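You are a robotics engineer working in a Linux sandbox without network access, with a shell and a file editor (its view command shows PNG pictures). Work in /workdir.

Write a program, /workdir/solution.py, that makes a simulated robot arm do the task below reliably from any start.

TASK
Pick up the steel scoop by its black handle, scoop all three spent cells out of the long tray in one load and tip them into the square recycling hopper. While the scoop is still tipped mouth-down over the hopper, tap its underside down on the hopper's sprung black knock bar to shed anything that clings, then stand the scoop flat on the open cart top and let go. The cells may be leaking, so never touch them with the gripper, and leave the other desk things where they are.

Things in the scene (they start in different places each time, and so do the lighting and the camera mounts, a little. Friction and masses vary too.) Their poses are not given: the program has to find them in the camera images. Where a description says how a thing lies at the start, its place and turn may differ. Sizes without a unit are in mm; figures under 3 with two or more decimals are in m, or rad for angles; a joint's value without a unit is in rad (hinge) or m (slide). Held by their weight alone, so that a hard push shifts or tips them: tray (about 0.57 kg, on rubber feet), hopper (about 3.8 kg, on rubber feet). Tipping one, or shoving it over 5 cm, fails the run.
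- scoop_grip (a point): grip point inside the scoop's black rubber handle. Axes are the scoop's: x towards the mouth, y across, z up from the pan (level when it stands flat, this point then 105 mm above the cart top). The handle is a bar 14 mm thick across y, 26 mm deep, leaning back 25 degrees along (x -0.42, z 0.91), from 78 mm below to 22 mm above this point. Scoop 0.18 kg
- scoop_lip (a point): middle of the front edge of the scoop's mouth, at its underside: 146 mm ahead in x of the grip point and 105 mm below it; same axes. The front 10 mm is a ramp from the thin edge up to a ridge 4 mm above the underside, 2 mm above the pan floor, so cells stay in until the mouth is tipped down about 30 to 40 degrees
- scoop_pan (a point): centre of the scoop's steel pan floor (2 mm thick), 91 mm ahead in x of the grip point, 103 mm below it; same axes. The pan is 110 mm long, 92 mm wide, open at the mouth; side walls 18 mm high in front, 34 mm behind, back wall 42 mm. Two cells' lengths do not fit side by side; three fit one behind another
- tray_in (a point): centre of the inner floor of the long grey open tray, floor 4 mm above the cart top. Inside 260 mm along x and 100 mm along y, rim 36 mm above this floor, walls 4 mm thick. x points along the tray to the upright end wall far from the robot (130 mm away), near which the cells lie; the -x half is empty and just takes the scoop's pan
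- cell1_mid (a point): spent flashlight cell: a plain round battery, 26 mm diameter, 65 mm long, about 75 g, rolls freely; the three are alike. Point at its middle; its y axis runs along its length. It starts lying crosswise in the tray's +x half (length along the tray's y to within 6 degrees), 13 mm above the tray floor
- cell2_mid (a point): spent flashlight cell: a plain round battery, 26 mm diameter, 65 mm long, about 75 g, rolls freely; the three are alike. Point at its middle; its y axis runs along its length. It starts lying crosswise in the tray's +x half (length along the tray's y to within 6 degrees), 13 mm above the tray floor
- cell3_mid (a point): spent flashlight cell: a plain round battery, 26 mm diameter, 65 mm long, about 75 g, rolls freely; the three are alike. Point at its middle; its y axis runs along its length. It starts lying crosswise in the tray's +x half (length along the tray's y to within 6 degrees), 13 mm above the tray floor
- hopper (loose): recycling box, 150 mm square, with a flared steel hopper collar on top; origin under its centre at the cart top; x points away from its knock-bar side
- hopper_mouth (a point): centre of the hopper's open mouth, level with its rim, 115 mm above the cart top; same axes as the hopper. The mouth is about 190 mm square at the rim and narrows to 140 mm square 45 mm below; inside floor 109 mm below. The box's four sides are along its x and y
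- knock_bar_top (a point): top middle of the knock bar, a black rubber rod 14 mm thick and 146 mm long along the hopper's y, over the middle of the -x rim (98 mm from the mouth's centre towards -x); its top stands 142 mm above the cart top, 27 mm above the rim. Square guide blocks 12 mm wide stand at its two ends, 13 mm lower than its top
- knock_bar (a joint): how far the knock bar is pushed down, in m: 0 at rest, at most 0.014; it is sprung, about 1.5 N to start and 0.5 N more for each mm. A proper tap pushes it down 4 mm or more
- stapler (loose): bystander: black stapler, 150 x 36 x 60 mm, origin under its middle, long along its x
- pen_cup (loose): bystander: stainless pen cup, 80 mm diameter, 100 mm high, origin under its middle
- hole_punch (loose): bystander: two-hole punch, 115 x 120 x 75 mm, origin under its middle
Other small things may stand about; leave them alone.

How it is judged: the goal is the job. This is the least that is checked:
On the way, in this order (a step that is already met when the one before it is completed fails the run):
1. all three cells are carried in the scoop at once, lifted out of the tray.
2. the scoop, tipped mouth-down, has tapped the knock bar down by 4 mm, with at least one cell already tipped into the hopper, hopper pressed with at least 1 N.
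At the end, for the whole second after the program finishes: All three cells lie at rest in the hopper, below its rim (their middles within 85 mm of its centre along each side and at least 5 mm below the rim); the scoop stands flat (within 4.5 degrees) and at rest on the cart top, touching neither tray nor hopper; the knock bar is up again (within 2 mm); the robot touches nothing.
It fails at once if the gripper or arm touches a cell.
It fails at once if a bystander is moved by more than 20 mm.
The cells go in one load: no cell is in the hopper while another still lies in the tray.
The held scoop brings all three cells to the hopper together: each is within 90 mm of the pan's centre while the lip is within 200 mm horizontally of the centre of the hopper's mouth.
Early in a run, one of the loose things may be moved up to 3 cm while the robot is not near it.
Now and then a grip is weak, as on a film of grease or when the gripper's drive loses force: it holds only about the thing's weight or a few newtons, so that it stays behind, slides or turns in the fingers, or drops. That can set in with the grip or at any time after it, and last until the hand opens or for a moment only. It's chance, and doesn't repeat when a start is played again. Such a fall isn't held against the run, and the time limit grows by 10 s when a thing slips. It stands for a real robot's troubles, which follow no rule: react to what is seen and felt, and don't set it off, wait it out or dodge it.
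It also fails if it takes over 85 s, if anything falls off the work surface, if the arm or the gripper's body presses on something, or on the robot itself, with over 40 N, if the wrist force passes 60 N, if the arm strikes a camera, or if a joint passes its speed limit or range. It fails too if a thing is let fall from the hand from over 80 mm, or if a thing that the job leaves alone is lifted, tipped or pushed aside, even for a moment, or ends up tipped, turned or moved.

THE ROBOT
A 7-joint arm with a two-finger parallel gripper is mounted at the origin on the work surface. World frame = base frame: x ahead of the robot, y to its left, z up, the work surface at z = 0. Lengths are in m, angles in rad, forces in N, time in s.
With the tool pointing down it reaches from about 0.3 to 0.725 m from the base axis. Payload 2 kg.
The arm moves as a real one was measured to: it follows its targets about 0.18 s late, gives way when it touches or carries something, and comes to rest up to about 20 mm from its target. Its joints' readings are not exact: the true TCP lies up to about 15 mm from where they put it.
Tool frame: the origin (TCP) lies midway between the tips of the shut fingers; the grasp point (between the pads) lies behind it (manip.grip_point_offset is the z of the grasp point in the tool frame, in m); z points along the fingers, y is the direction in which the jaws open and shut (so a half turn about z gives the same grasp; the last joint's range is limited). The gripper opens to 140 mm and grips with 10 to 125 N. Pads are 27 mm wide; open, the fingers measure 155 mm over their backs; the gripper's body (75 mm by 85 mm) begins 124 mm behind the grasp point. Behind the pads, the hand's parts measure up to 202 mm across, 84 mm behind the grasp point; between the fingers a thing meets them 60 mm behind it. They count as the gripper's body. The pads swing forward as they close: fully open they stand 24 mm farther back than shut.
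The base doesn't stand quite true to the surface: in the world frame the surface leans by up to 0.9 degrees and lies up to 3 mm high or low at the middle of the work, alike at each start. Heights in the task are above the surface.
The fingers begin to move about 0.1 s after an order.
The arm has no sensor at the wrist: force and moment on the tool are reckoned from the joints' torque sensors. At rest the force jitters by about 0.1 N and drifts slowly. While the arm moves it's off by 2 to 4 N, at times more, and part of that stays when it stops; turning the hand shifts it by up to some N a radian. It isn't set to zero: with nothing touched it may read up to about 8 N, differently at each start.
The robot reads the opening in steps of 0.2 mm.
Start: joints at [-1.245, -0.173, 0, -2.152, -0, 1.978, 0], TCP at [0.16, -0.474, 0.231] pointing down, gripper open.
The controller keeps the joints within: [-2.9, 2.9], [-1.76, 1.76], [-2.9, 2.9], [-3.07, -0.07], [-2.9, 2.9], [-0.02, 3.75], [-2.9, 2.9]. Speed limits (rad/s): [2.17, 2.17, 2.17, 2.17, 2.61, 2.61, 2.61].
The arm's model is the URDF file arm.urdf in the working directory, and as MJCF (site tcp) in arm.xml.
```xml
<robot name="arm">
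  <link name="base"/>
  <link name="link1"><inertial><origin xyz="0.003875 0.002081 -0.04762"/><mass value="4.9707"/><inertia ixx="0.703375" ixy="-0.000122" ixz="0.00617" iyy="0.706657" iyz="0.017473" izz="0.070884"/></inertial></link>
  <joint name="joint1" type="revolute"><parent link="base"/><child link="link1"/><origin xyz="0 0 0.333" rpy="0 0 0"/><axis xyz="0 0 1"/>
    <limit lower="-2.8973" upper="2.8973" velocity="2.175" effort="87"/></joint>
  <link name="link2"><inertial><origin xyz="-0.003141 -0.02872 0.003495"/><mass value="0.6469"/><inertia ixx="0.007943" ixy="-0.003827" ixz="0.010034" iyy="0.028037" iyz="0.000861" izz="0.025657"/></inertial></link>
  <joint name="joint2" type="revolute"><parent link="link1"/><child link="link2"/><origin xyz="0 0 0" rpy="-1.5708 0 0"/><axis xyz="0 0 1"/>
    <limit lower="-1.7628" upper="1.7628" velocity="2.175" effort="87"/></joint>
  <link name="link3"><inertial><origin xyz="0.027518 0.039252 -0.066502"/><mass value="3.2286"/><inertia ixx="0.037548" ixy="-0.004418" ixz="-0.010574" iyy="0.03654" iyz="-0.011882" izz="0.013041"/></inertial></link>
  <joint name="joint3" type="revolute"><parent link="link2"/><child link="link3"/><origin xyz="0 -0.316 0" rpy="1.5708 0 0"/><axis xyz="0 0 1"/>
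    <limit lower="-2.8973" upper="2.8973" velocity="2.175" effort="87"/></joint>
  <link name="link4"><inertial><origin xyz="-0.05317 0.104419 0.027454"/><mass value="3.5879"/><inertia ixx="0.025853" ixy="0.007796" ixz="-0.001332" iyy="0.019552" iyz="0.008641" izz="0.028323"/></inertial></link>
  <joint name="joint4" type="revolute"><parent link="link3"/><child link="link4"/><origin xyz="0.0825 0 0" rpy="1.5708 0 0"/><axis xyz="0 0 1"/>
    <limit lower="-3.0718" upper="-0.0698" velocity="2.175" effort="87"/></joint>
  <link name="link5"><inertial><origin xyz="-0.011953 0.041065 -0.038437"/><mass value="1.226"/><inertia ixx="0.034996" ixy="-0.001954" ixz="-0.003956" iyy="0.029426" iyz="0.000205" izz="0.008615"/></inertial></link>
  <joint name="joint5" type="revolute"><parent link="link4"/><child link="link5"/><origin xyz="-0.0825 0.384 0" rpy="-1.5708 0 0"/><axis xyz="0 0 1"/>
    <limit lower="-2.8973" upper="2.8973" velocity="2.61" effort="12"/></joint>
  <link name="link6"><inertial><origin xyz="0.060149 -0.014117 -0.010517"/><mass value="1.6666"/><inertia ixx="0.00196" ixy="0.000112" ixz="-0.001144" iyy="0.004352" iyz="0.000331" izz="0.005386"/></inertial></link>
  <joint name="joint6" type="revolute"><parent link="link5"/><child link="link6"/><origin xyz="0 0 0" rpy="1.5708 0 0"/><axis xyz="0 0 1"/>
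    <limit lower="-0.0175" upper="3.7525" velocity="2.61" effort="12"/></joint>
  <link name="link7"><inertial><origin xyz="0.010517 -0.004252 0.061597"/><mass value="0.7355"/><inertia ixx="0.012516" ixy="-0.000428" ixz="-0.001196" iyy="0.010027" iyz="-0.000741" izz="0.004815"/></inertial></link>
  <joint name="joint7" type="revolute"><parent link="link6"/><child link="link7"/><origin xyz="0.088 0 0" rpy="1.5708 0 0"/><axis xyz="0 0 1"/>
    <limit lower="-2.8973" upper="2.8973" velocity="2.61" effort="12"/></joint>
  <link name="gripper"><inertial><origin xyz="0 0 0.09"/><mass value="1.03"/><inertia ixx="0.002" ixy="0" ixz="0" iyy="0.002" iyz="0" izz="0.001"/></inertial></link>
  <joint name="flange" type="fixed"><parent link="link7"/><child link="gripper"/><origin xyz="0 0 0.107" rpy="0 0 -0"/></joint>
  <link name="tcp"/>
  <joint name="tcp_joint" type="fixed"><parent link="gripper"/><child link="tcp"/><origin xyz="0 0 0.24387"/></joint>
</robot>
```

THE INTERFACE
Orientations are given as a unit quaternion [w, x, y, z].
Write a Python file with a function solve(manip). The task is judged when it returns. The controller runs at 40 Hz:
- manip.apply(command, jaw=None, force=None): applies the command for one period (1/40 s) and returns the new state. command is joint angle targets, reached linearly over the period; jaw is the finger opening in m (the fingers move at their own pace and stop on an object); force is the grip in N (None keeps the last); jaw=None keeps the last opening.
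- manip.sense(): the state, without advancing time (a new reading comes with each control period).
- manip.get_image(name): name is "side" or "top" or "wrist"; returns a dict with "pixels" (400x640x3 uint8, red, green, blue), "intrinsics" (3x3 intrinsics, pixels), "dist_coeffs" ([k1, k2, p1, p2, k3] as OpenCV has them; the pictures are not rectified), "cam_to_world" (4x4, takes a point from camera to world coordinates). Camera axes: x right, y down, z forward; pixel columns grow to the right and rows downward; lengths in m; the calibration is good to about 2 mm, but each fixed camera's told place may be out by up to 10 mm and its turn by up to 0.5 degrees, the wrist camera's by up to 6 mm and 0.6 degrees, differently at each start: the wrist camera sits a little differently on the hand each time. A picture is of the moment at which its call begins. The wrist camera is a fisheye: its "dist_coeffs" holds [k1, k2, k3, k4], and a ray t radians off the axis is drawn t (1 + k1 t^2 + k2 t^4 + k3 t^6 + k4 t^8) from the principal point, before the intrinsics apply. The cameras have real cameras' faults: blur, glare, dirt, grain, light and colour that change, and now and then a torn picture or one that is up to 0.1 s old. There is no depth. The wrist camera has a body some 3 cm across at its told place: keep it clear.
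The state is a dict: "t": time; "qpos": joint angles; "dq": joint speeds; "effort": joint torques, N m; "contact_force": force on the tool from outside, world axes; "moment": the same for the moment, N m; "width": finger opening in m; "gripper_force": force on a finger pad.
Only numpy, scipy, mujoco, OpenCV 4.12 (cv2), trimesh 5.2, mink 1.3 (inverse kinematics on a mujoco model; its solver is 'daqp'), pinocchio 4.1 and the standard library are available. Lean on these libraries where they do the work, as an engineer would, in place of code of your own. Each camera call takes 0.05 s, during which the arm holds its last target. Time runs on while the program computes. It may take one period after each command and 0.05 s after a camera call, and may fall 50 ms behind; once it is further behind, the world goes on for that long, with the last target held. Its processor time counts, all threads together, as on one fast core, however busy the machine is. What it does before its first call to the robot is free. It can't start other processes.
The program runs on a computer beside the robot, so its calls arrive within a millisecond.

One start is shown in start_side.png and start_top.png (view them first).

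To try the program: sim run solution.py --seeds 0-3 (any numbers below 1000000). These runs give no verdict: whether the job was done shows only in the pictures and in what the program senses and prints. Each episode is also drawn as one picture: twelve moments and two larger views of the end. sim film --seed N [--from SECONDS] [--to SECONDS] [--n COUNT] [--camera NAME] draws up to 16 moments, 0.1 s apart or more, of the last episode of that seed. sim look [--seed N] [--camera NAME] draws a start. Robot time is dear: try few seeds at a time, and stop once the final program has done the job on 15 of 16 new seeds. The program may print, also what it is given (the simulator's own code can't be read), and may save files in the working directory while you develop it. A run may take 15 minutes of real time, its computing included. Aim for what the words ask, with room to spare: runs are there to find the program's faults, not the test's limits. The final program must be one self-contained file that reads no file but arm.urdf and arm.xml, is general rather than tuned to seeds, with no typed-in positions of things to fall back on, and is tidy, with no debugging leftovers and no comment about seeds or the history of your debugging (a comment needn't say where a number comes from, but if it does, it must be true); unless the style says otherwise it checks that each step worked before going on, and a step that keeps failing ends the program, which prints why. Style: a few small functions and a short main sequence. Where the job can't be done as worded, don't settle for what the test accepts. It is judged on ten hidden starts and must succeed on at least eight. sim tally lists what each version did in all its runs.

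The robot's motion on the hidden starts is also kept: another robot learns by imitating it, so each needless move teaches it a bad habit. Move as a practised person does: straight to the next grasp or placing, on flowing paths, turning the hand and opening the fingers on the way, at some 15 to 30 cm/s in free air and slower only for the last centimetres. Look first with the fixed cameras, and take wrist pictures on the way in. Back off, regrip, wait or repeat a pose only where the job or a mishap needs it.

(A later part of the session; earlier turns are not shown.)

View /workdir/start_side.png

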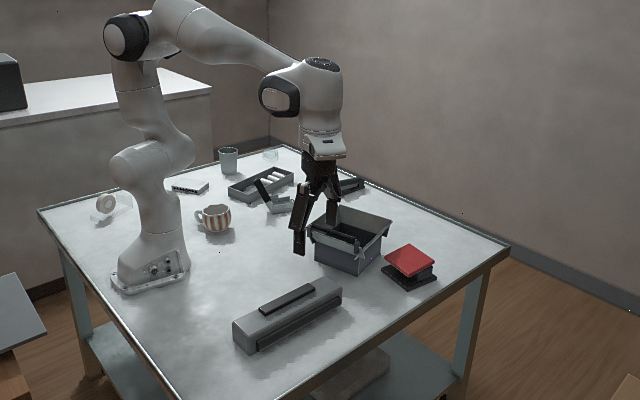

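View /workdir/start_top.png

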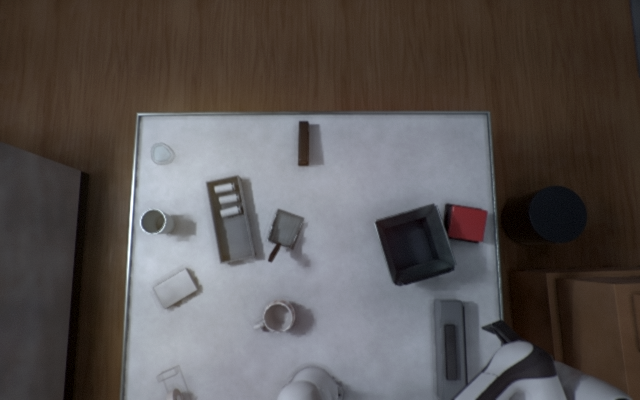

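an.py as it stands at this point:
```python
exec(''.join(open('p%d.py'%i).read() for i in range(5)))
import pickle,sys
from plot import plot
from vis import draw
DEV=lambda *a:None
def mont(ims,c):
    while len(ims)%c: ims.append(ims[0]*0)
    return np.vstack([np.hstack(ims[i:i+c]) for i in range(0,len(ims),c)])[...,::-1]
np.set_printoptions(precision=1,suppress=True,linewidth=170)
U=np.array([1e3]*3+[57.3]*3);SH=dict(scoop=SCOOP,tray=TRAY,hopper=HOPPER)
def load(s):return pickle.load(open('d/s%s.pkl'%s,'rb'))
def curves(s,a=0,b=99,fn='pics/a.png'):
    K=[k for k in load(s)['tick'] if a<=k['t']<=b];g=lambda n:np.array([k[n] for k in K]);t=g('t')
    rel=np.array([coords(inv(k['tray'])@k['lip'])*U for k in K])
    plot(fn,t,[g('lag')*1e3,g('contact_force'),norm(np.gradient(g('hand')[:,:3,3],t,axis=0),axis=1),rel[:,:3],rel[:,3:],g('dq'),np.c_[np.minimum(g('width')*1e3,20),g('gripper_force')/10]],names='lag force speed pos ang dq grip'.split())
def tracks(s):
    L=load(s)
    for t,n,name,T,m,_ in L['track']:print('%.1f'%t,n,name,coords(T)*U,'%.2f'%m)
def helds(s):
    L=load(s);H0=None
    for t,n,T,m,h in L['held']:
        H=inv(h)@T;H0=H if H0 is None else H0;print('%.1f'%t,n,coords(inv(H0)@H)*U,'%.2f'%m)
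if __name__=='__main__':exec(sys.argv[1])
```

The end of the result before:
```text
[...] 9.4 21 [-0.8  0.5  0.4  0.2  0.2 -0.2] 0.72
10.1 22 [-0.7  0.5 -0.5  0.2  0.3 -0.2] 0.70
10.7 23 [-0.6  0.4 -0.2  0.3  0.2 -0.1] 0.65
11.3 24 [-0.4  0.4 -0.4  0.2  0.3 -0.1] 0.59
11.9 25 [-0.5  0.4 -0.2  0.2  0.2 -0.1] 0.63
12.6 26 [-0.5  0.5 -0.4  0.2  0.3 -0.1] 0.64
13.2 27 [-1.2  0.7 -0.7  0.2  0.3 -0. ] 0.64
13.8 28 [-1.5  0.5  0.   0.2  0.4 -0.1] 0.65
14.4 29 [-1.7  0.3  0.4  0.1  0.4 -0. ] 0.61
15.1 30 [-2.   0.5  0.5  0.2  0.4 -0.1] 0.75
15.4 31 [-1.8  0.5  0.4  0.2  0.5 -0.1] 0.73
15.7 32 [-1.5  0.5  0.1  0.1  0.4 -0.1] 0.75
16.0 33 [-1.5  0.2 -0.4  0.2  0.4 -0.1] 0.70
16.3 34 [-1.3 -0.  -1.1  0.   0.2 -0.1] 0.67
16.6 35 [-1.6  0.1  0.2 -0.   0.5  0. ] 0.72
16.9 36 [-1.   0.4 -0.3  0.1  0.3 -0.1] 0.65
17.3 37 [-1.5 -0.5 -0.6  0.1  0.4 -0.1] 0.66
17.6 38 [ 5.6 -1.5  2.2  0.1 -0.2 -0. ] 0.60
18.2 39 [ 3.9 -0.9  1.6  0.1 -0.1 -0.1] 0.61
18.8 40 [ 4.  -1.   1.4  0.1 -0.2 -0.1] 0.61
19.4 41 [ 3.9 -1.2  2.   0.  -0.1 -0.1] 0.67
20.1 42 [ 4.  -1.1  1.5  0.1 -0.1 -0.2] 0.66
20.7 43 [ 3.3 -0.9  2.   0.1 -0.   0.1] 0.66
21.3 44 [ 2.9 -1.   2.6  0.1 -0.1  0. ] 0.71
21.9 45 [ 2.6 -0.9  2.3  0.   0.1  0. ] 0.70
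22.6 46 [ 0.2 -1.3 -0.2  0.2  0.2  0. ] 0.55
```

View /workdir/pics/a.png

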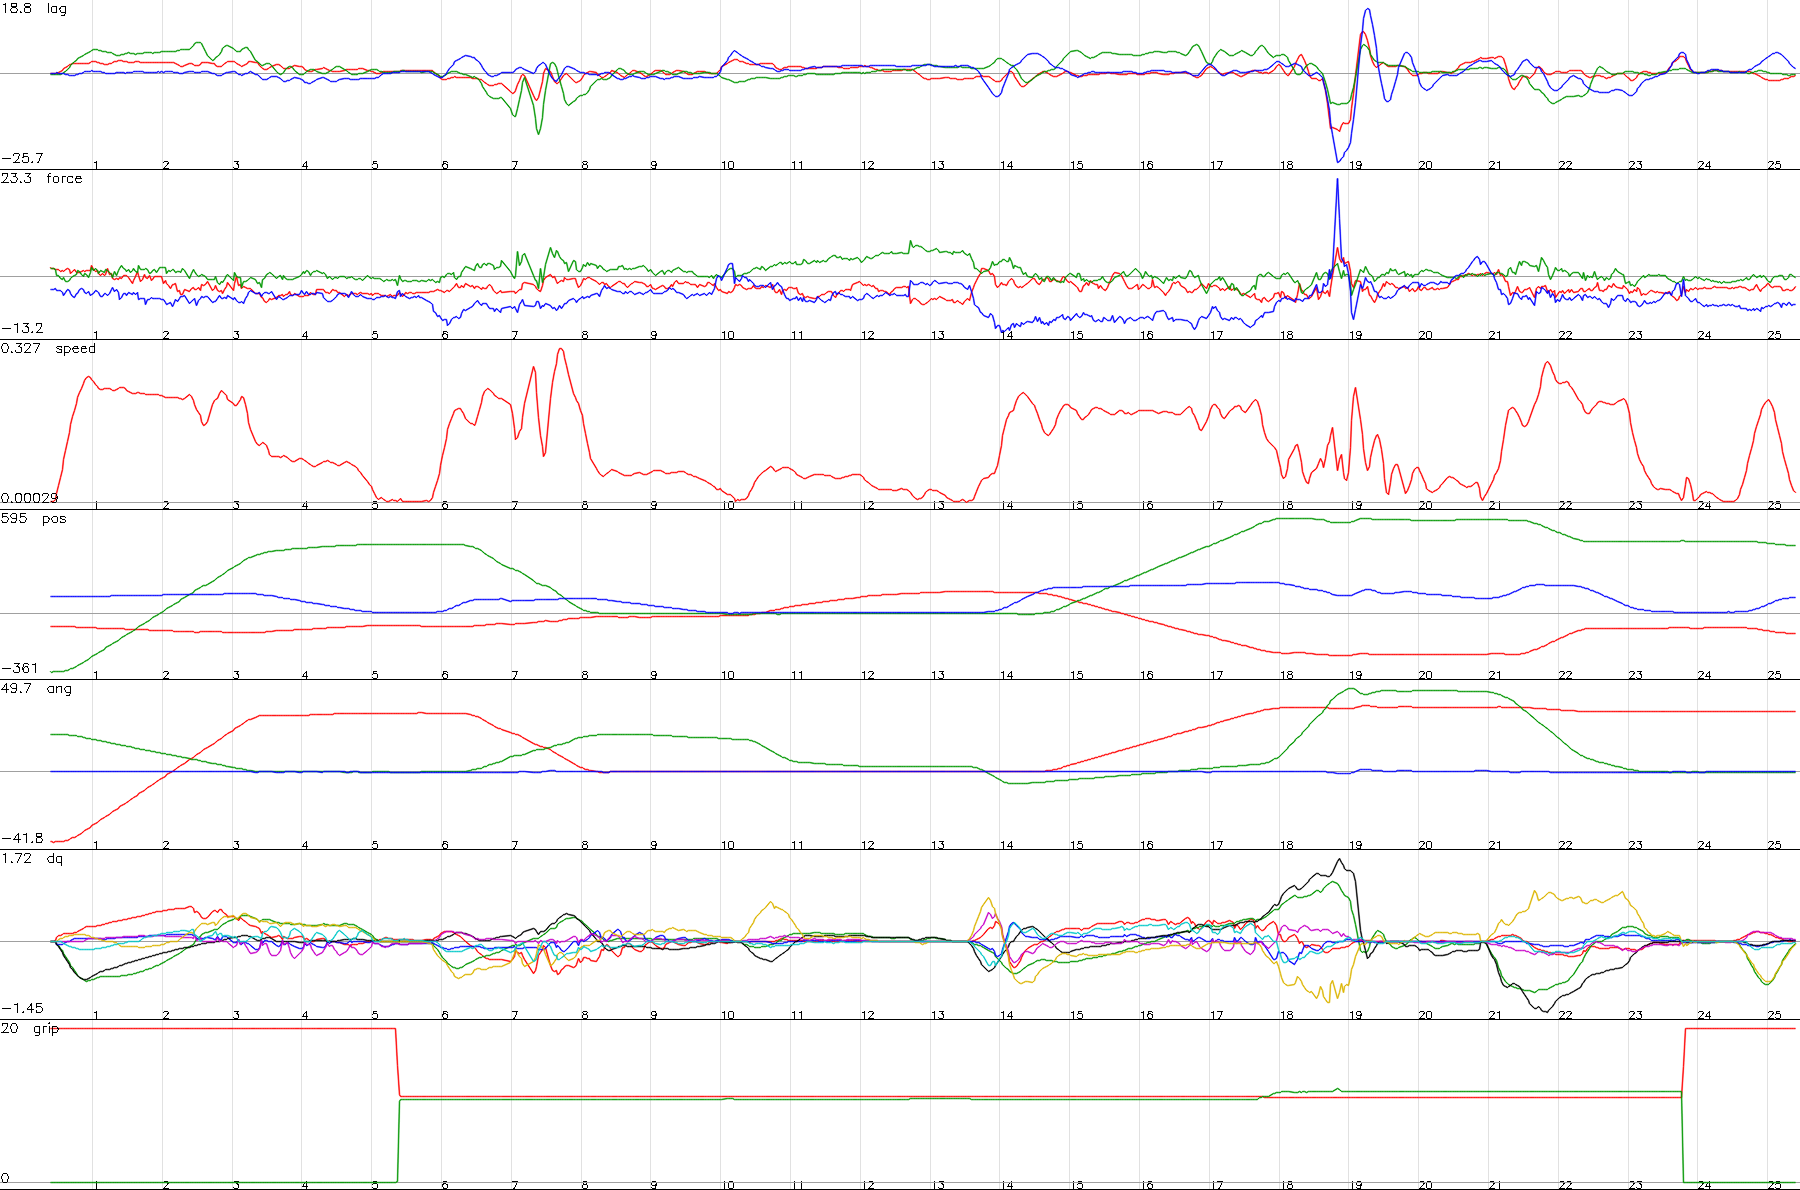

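View /workdir/pics/film_21_0.png

```bash
cd /workdir; sim film --seed 1 --from 15.5 --to 20 --n 16 --camera side; sim film --seed 0 --from 9.5 --to 14.5 --n 16 --camera side; python3 an.py "
L=load(1);ims=[]
for t,n,name,T,m,sc in L['track'][:6]:ims.append(cv2.resize(draw(L['pics'][n][2],View(L['pics'][n][2],FINGERS_OPEN),[(SCOOP,T)]),(640,400),interpolation=3))
for n in (25,30,37,38,39,41):ims.append(cv2.resize(cv2.normalize(L['pics'][n][2]['pixels'][180:380,170:490],None,0,255,32),(640,400)))
cv2.imwrite('pics/b.png',mont(ims,3))
for s in (0,1):
  t=np.array([k['t'] for k in load(s)['tick']]);print([(round(a,2),round(b,3)) for a,b in zip(t.tolist(),np.diff(t).tolist()) if min(abs(b-.025),abs(b-.075))>.001])
helds(0)"; sim tally
```

View /workdir/pics/b.png

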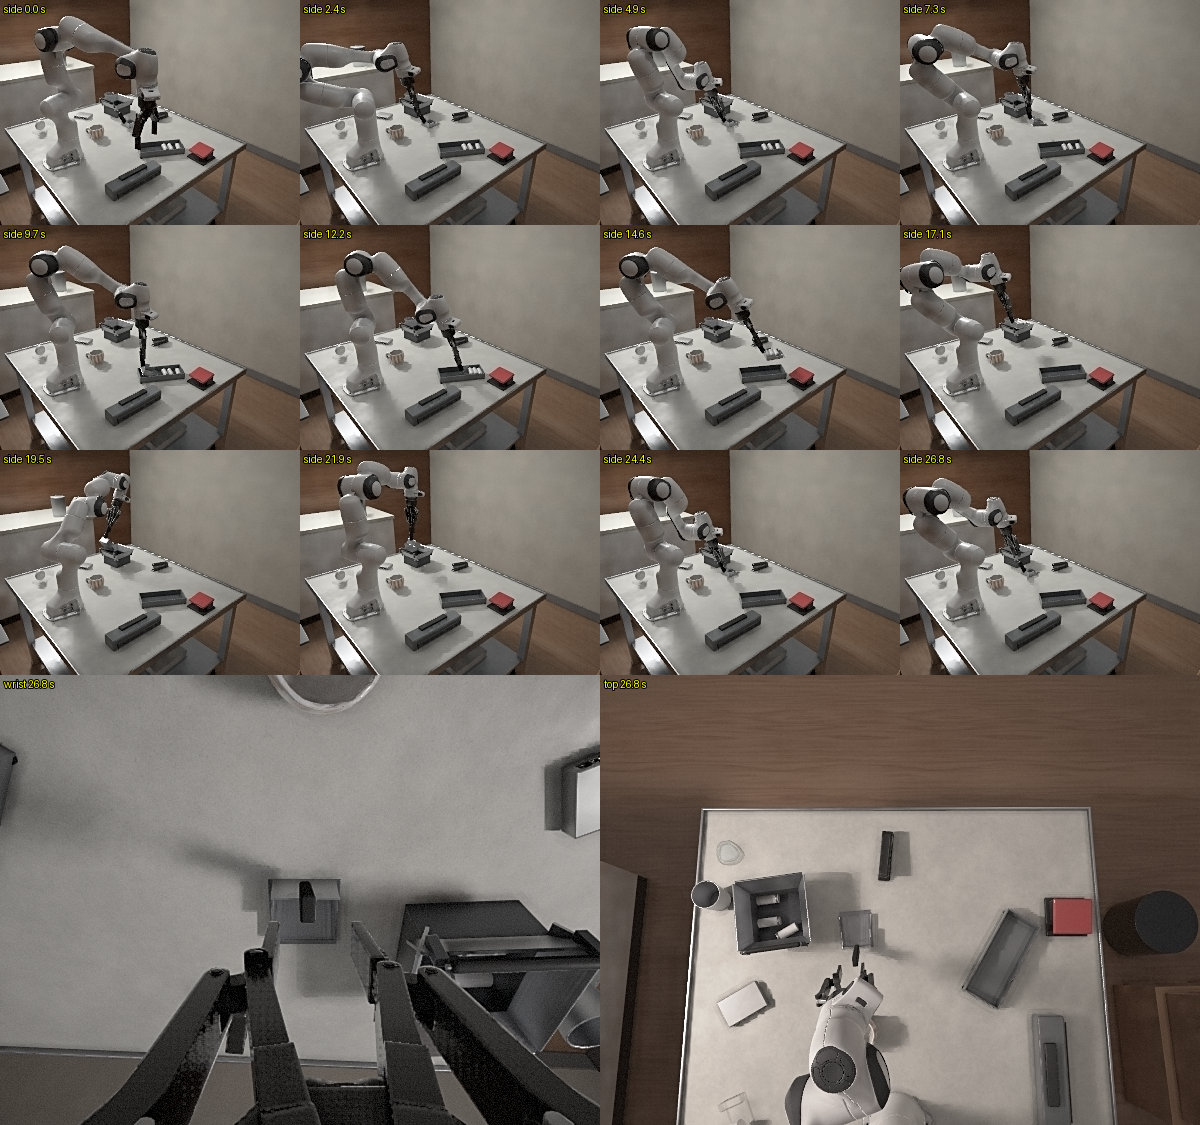

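```text
picture: /workdir/pics/part_0_1.png
picture: /workdir/pics/part_1_0.png
[(6.87, 0.125), (7.19, 0.125)]
[(6.53, 0.133)]
5.8 10 [0. 0. 0. 0. 0. 0.] 0.76
6.4 11 [-1.7  0.1  0.4  0.   0.1  0. ] 0.65
6.9 12 [ 0.2  0.2  0.   0.1 -0.  -0.1] 0.73
7.2 13 [ 0.7  0.2 -0.4  0.1 -0.1 -0. ] 0.73
7.5 14 [ 0.5  0.2 -0.4  0.1 -0.  -0. ] 0.71
7.9 15 [ 0.2  0.2 -0.6  0.   0.   0.2] 0.61
8.2 16 [-0.9 -0.3 -0.  -0.1  0.1  0. ] 0.63
8.5 17 [-0.8 -0.1 -0.2 -0.   0.1  0. ] 0.69
8.8 18 [-0.9 -0.1 -0.3  0.   0.1 -0.1] 0.66
9.1 19 [-0.7  0.1 -0.6  0.1  0.1 -0. ] 0.67
9.4 20 [-0.4  0.4 -1.   0.2  0.   0. ] 0.68
9.7 21 [-0.4  0.9 -1.   0.3 -0.   0.2] 0.68
10.1 22 [-0.4  0.1  0.1  0.1 -0.1  0.1] 0.64
10.7 23 [-0.5  0.2  0.4  0.3  0.1 -0.1] 0.57
11.3 24 [-0.6  0.2  0.3  0.1  0.1 -0.1] 0.70
11.9 25 [-0.3  0.3  0.2  0.2  0.  -0.1] 0.68
12.6 26 [-0.3  0.3  0.3  0.1  0.  -0. ] 0.69
13.2 27 [-0.5  0.   0.4  0.2  0.1 -0.1] 0.68
13.8 28 [-1.   0.4 -0.   0.1  0.1 -0. ] 0.67
14.4 29 [-0.7 -0.4 -0.9  0.1  0.2 -0.1] 0.60
15.1 30 [-0.6 -0.2 -0.3  0.   0.1 -0.1] 0.45
15.7 31 [ 0.1  0.3 -0.8  0.1  0.  -0. ] 0.59
16.3 32 [ 0.2  0.1 -1.1  0.1  0.  -0.1] 0.70
16.6 33 [-0.6  0.4 -0.1  0.1  0.1 -0.1] 0.63
16.9 34 [-1.2  0.9  0.   0.3  0.2 -0.1] 0.62
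17.3 35 [-2.1  0.3  0.5  0.1  0.3 -0.2] 0.67
17.6 36 [-2.6 -0.1  0.9 -0.1  0.1 -0.1] 0.68
17.9 37 [-3.6  2.8 -1.8  0.4  0.   0.3] 0.59
18.2 38 [-3.8  0.2 -2.7  0.  -0.3  0. ] 0.61
18.5 39 [-3.7  0.4 -3.7  0.2 -0.3  0. ] 0.65
18.8 40 [-2.   0.8 -2.9  0.2  0.   0.1] 0.68
19.1 41 [-3.4  0.1 -2.9  0.  -0.4  0. ] 0.67
19.8 42 [-3.3  0.4 -3.2  0.2 -0.4  0.1] 0.67
20.4 43 [-3.5  0.5 -3.2  0.2 -0.4 -0. ] 0.68
21.0 44 [-2.5 -0.3 -3.2  0.  -0.3 -0.1] 0.67
21.6 45 [-3.2  0.  -3.6  0.  -0.4 -0.1] 0.65
22.3 46 [-3.9  0.6 -1.5  0.2  0.   0.1] 0.60
22.9 47 [-4.1  0.6 -0.8  0.2 -0.1  0. ] 0.56
23.5 48 [-5.2  0.  -3.1  0.  -0.1 -0.1] 0.62
version 1, grab.py: 4 runs, on seeds 0-3; peak wrist force 0 N, highest fall 0 mm, largest shift of a thing to be left alone 0 mm
version 2, grab.py: 12 runs, on seeds 4-15; peak wrist force 0 N, highest fall 0 mm, largest shift of a thing to be left alone 0 mm
version 3, ex.py: 3 runs, on seeds 0-2; peak wrist force 5 N, highest fall 9 mm, largest shift of a thing to be left alone 0 mm
version 4, try.py: 2 runs, on seeds 0-1; peak wrist force 19 N, highest fall 129 mm, largest shift of a thing to be left alone 0 mm
The program as it stands hasn't run.
```

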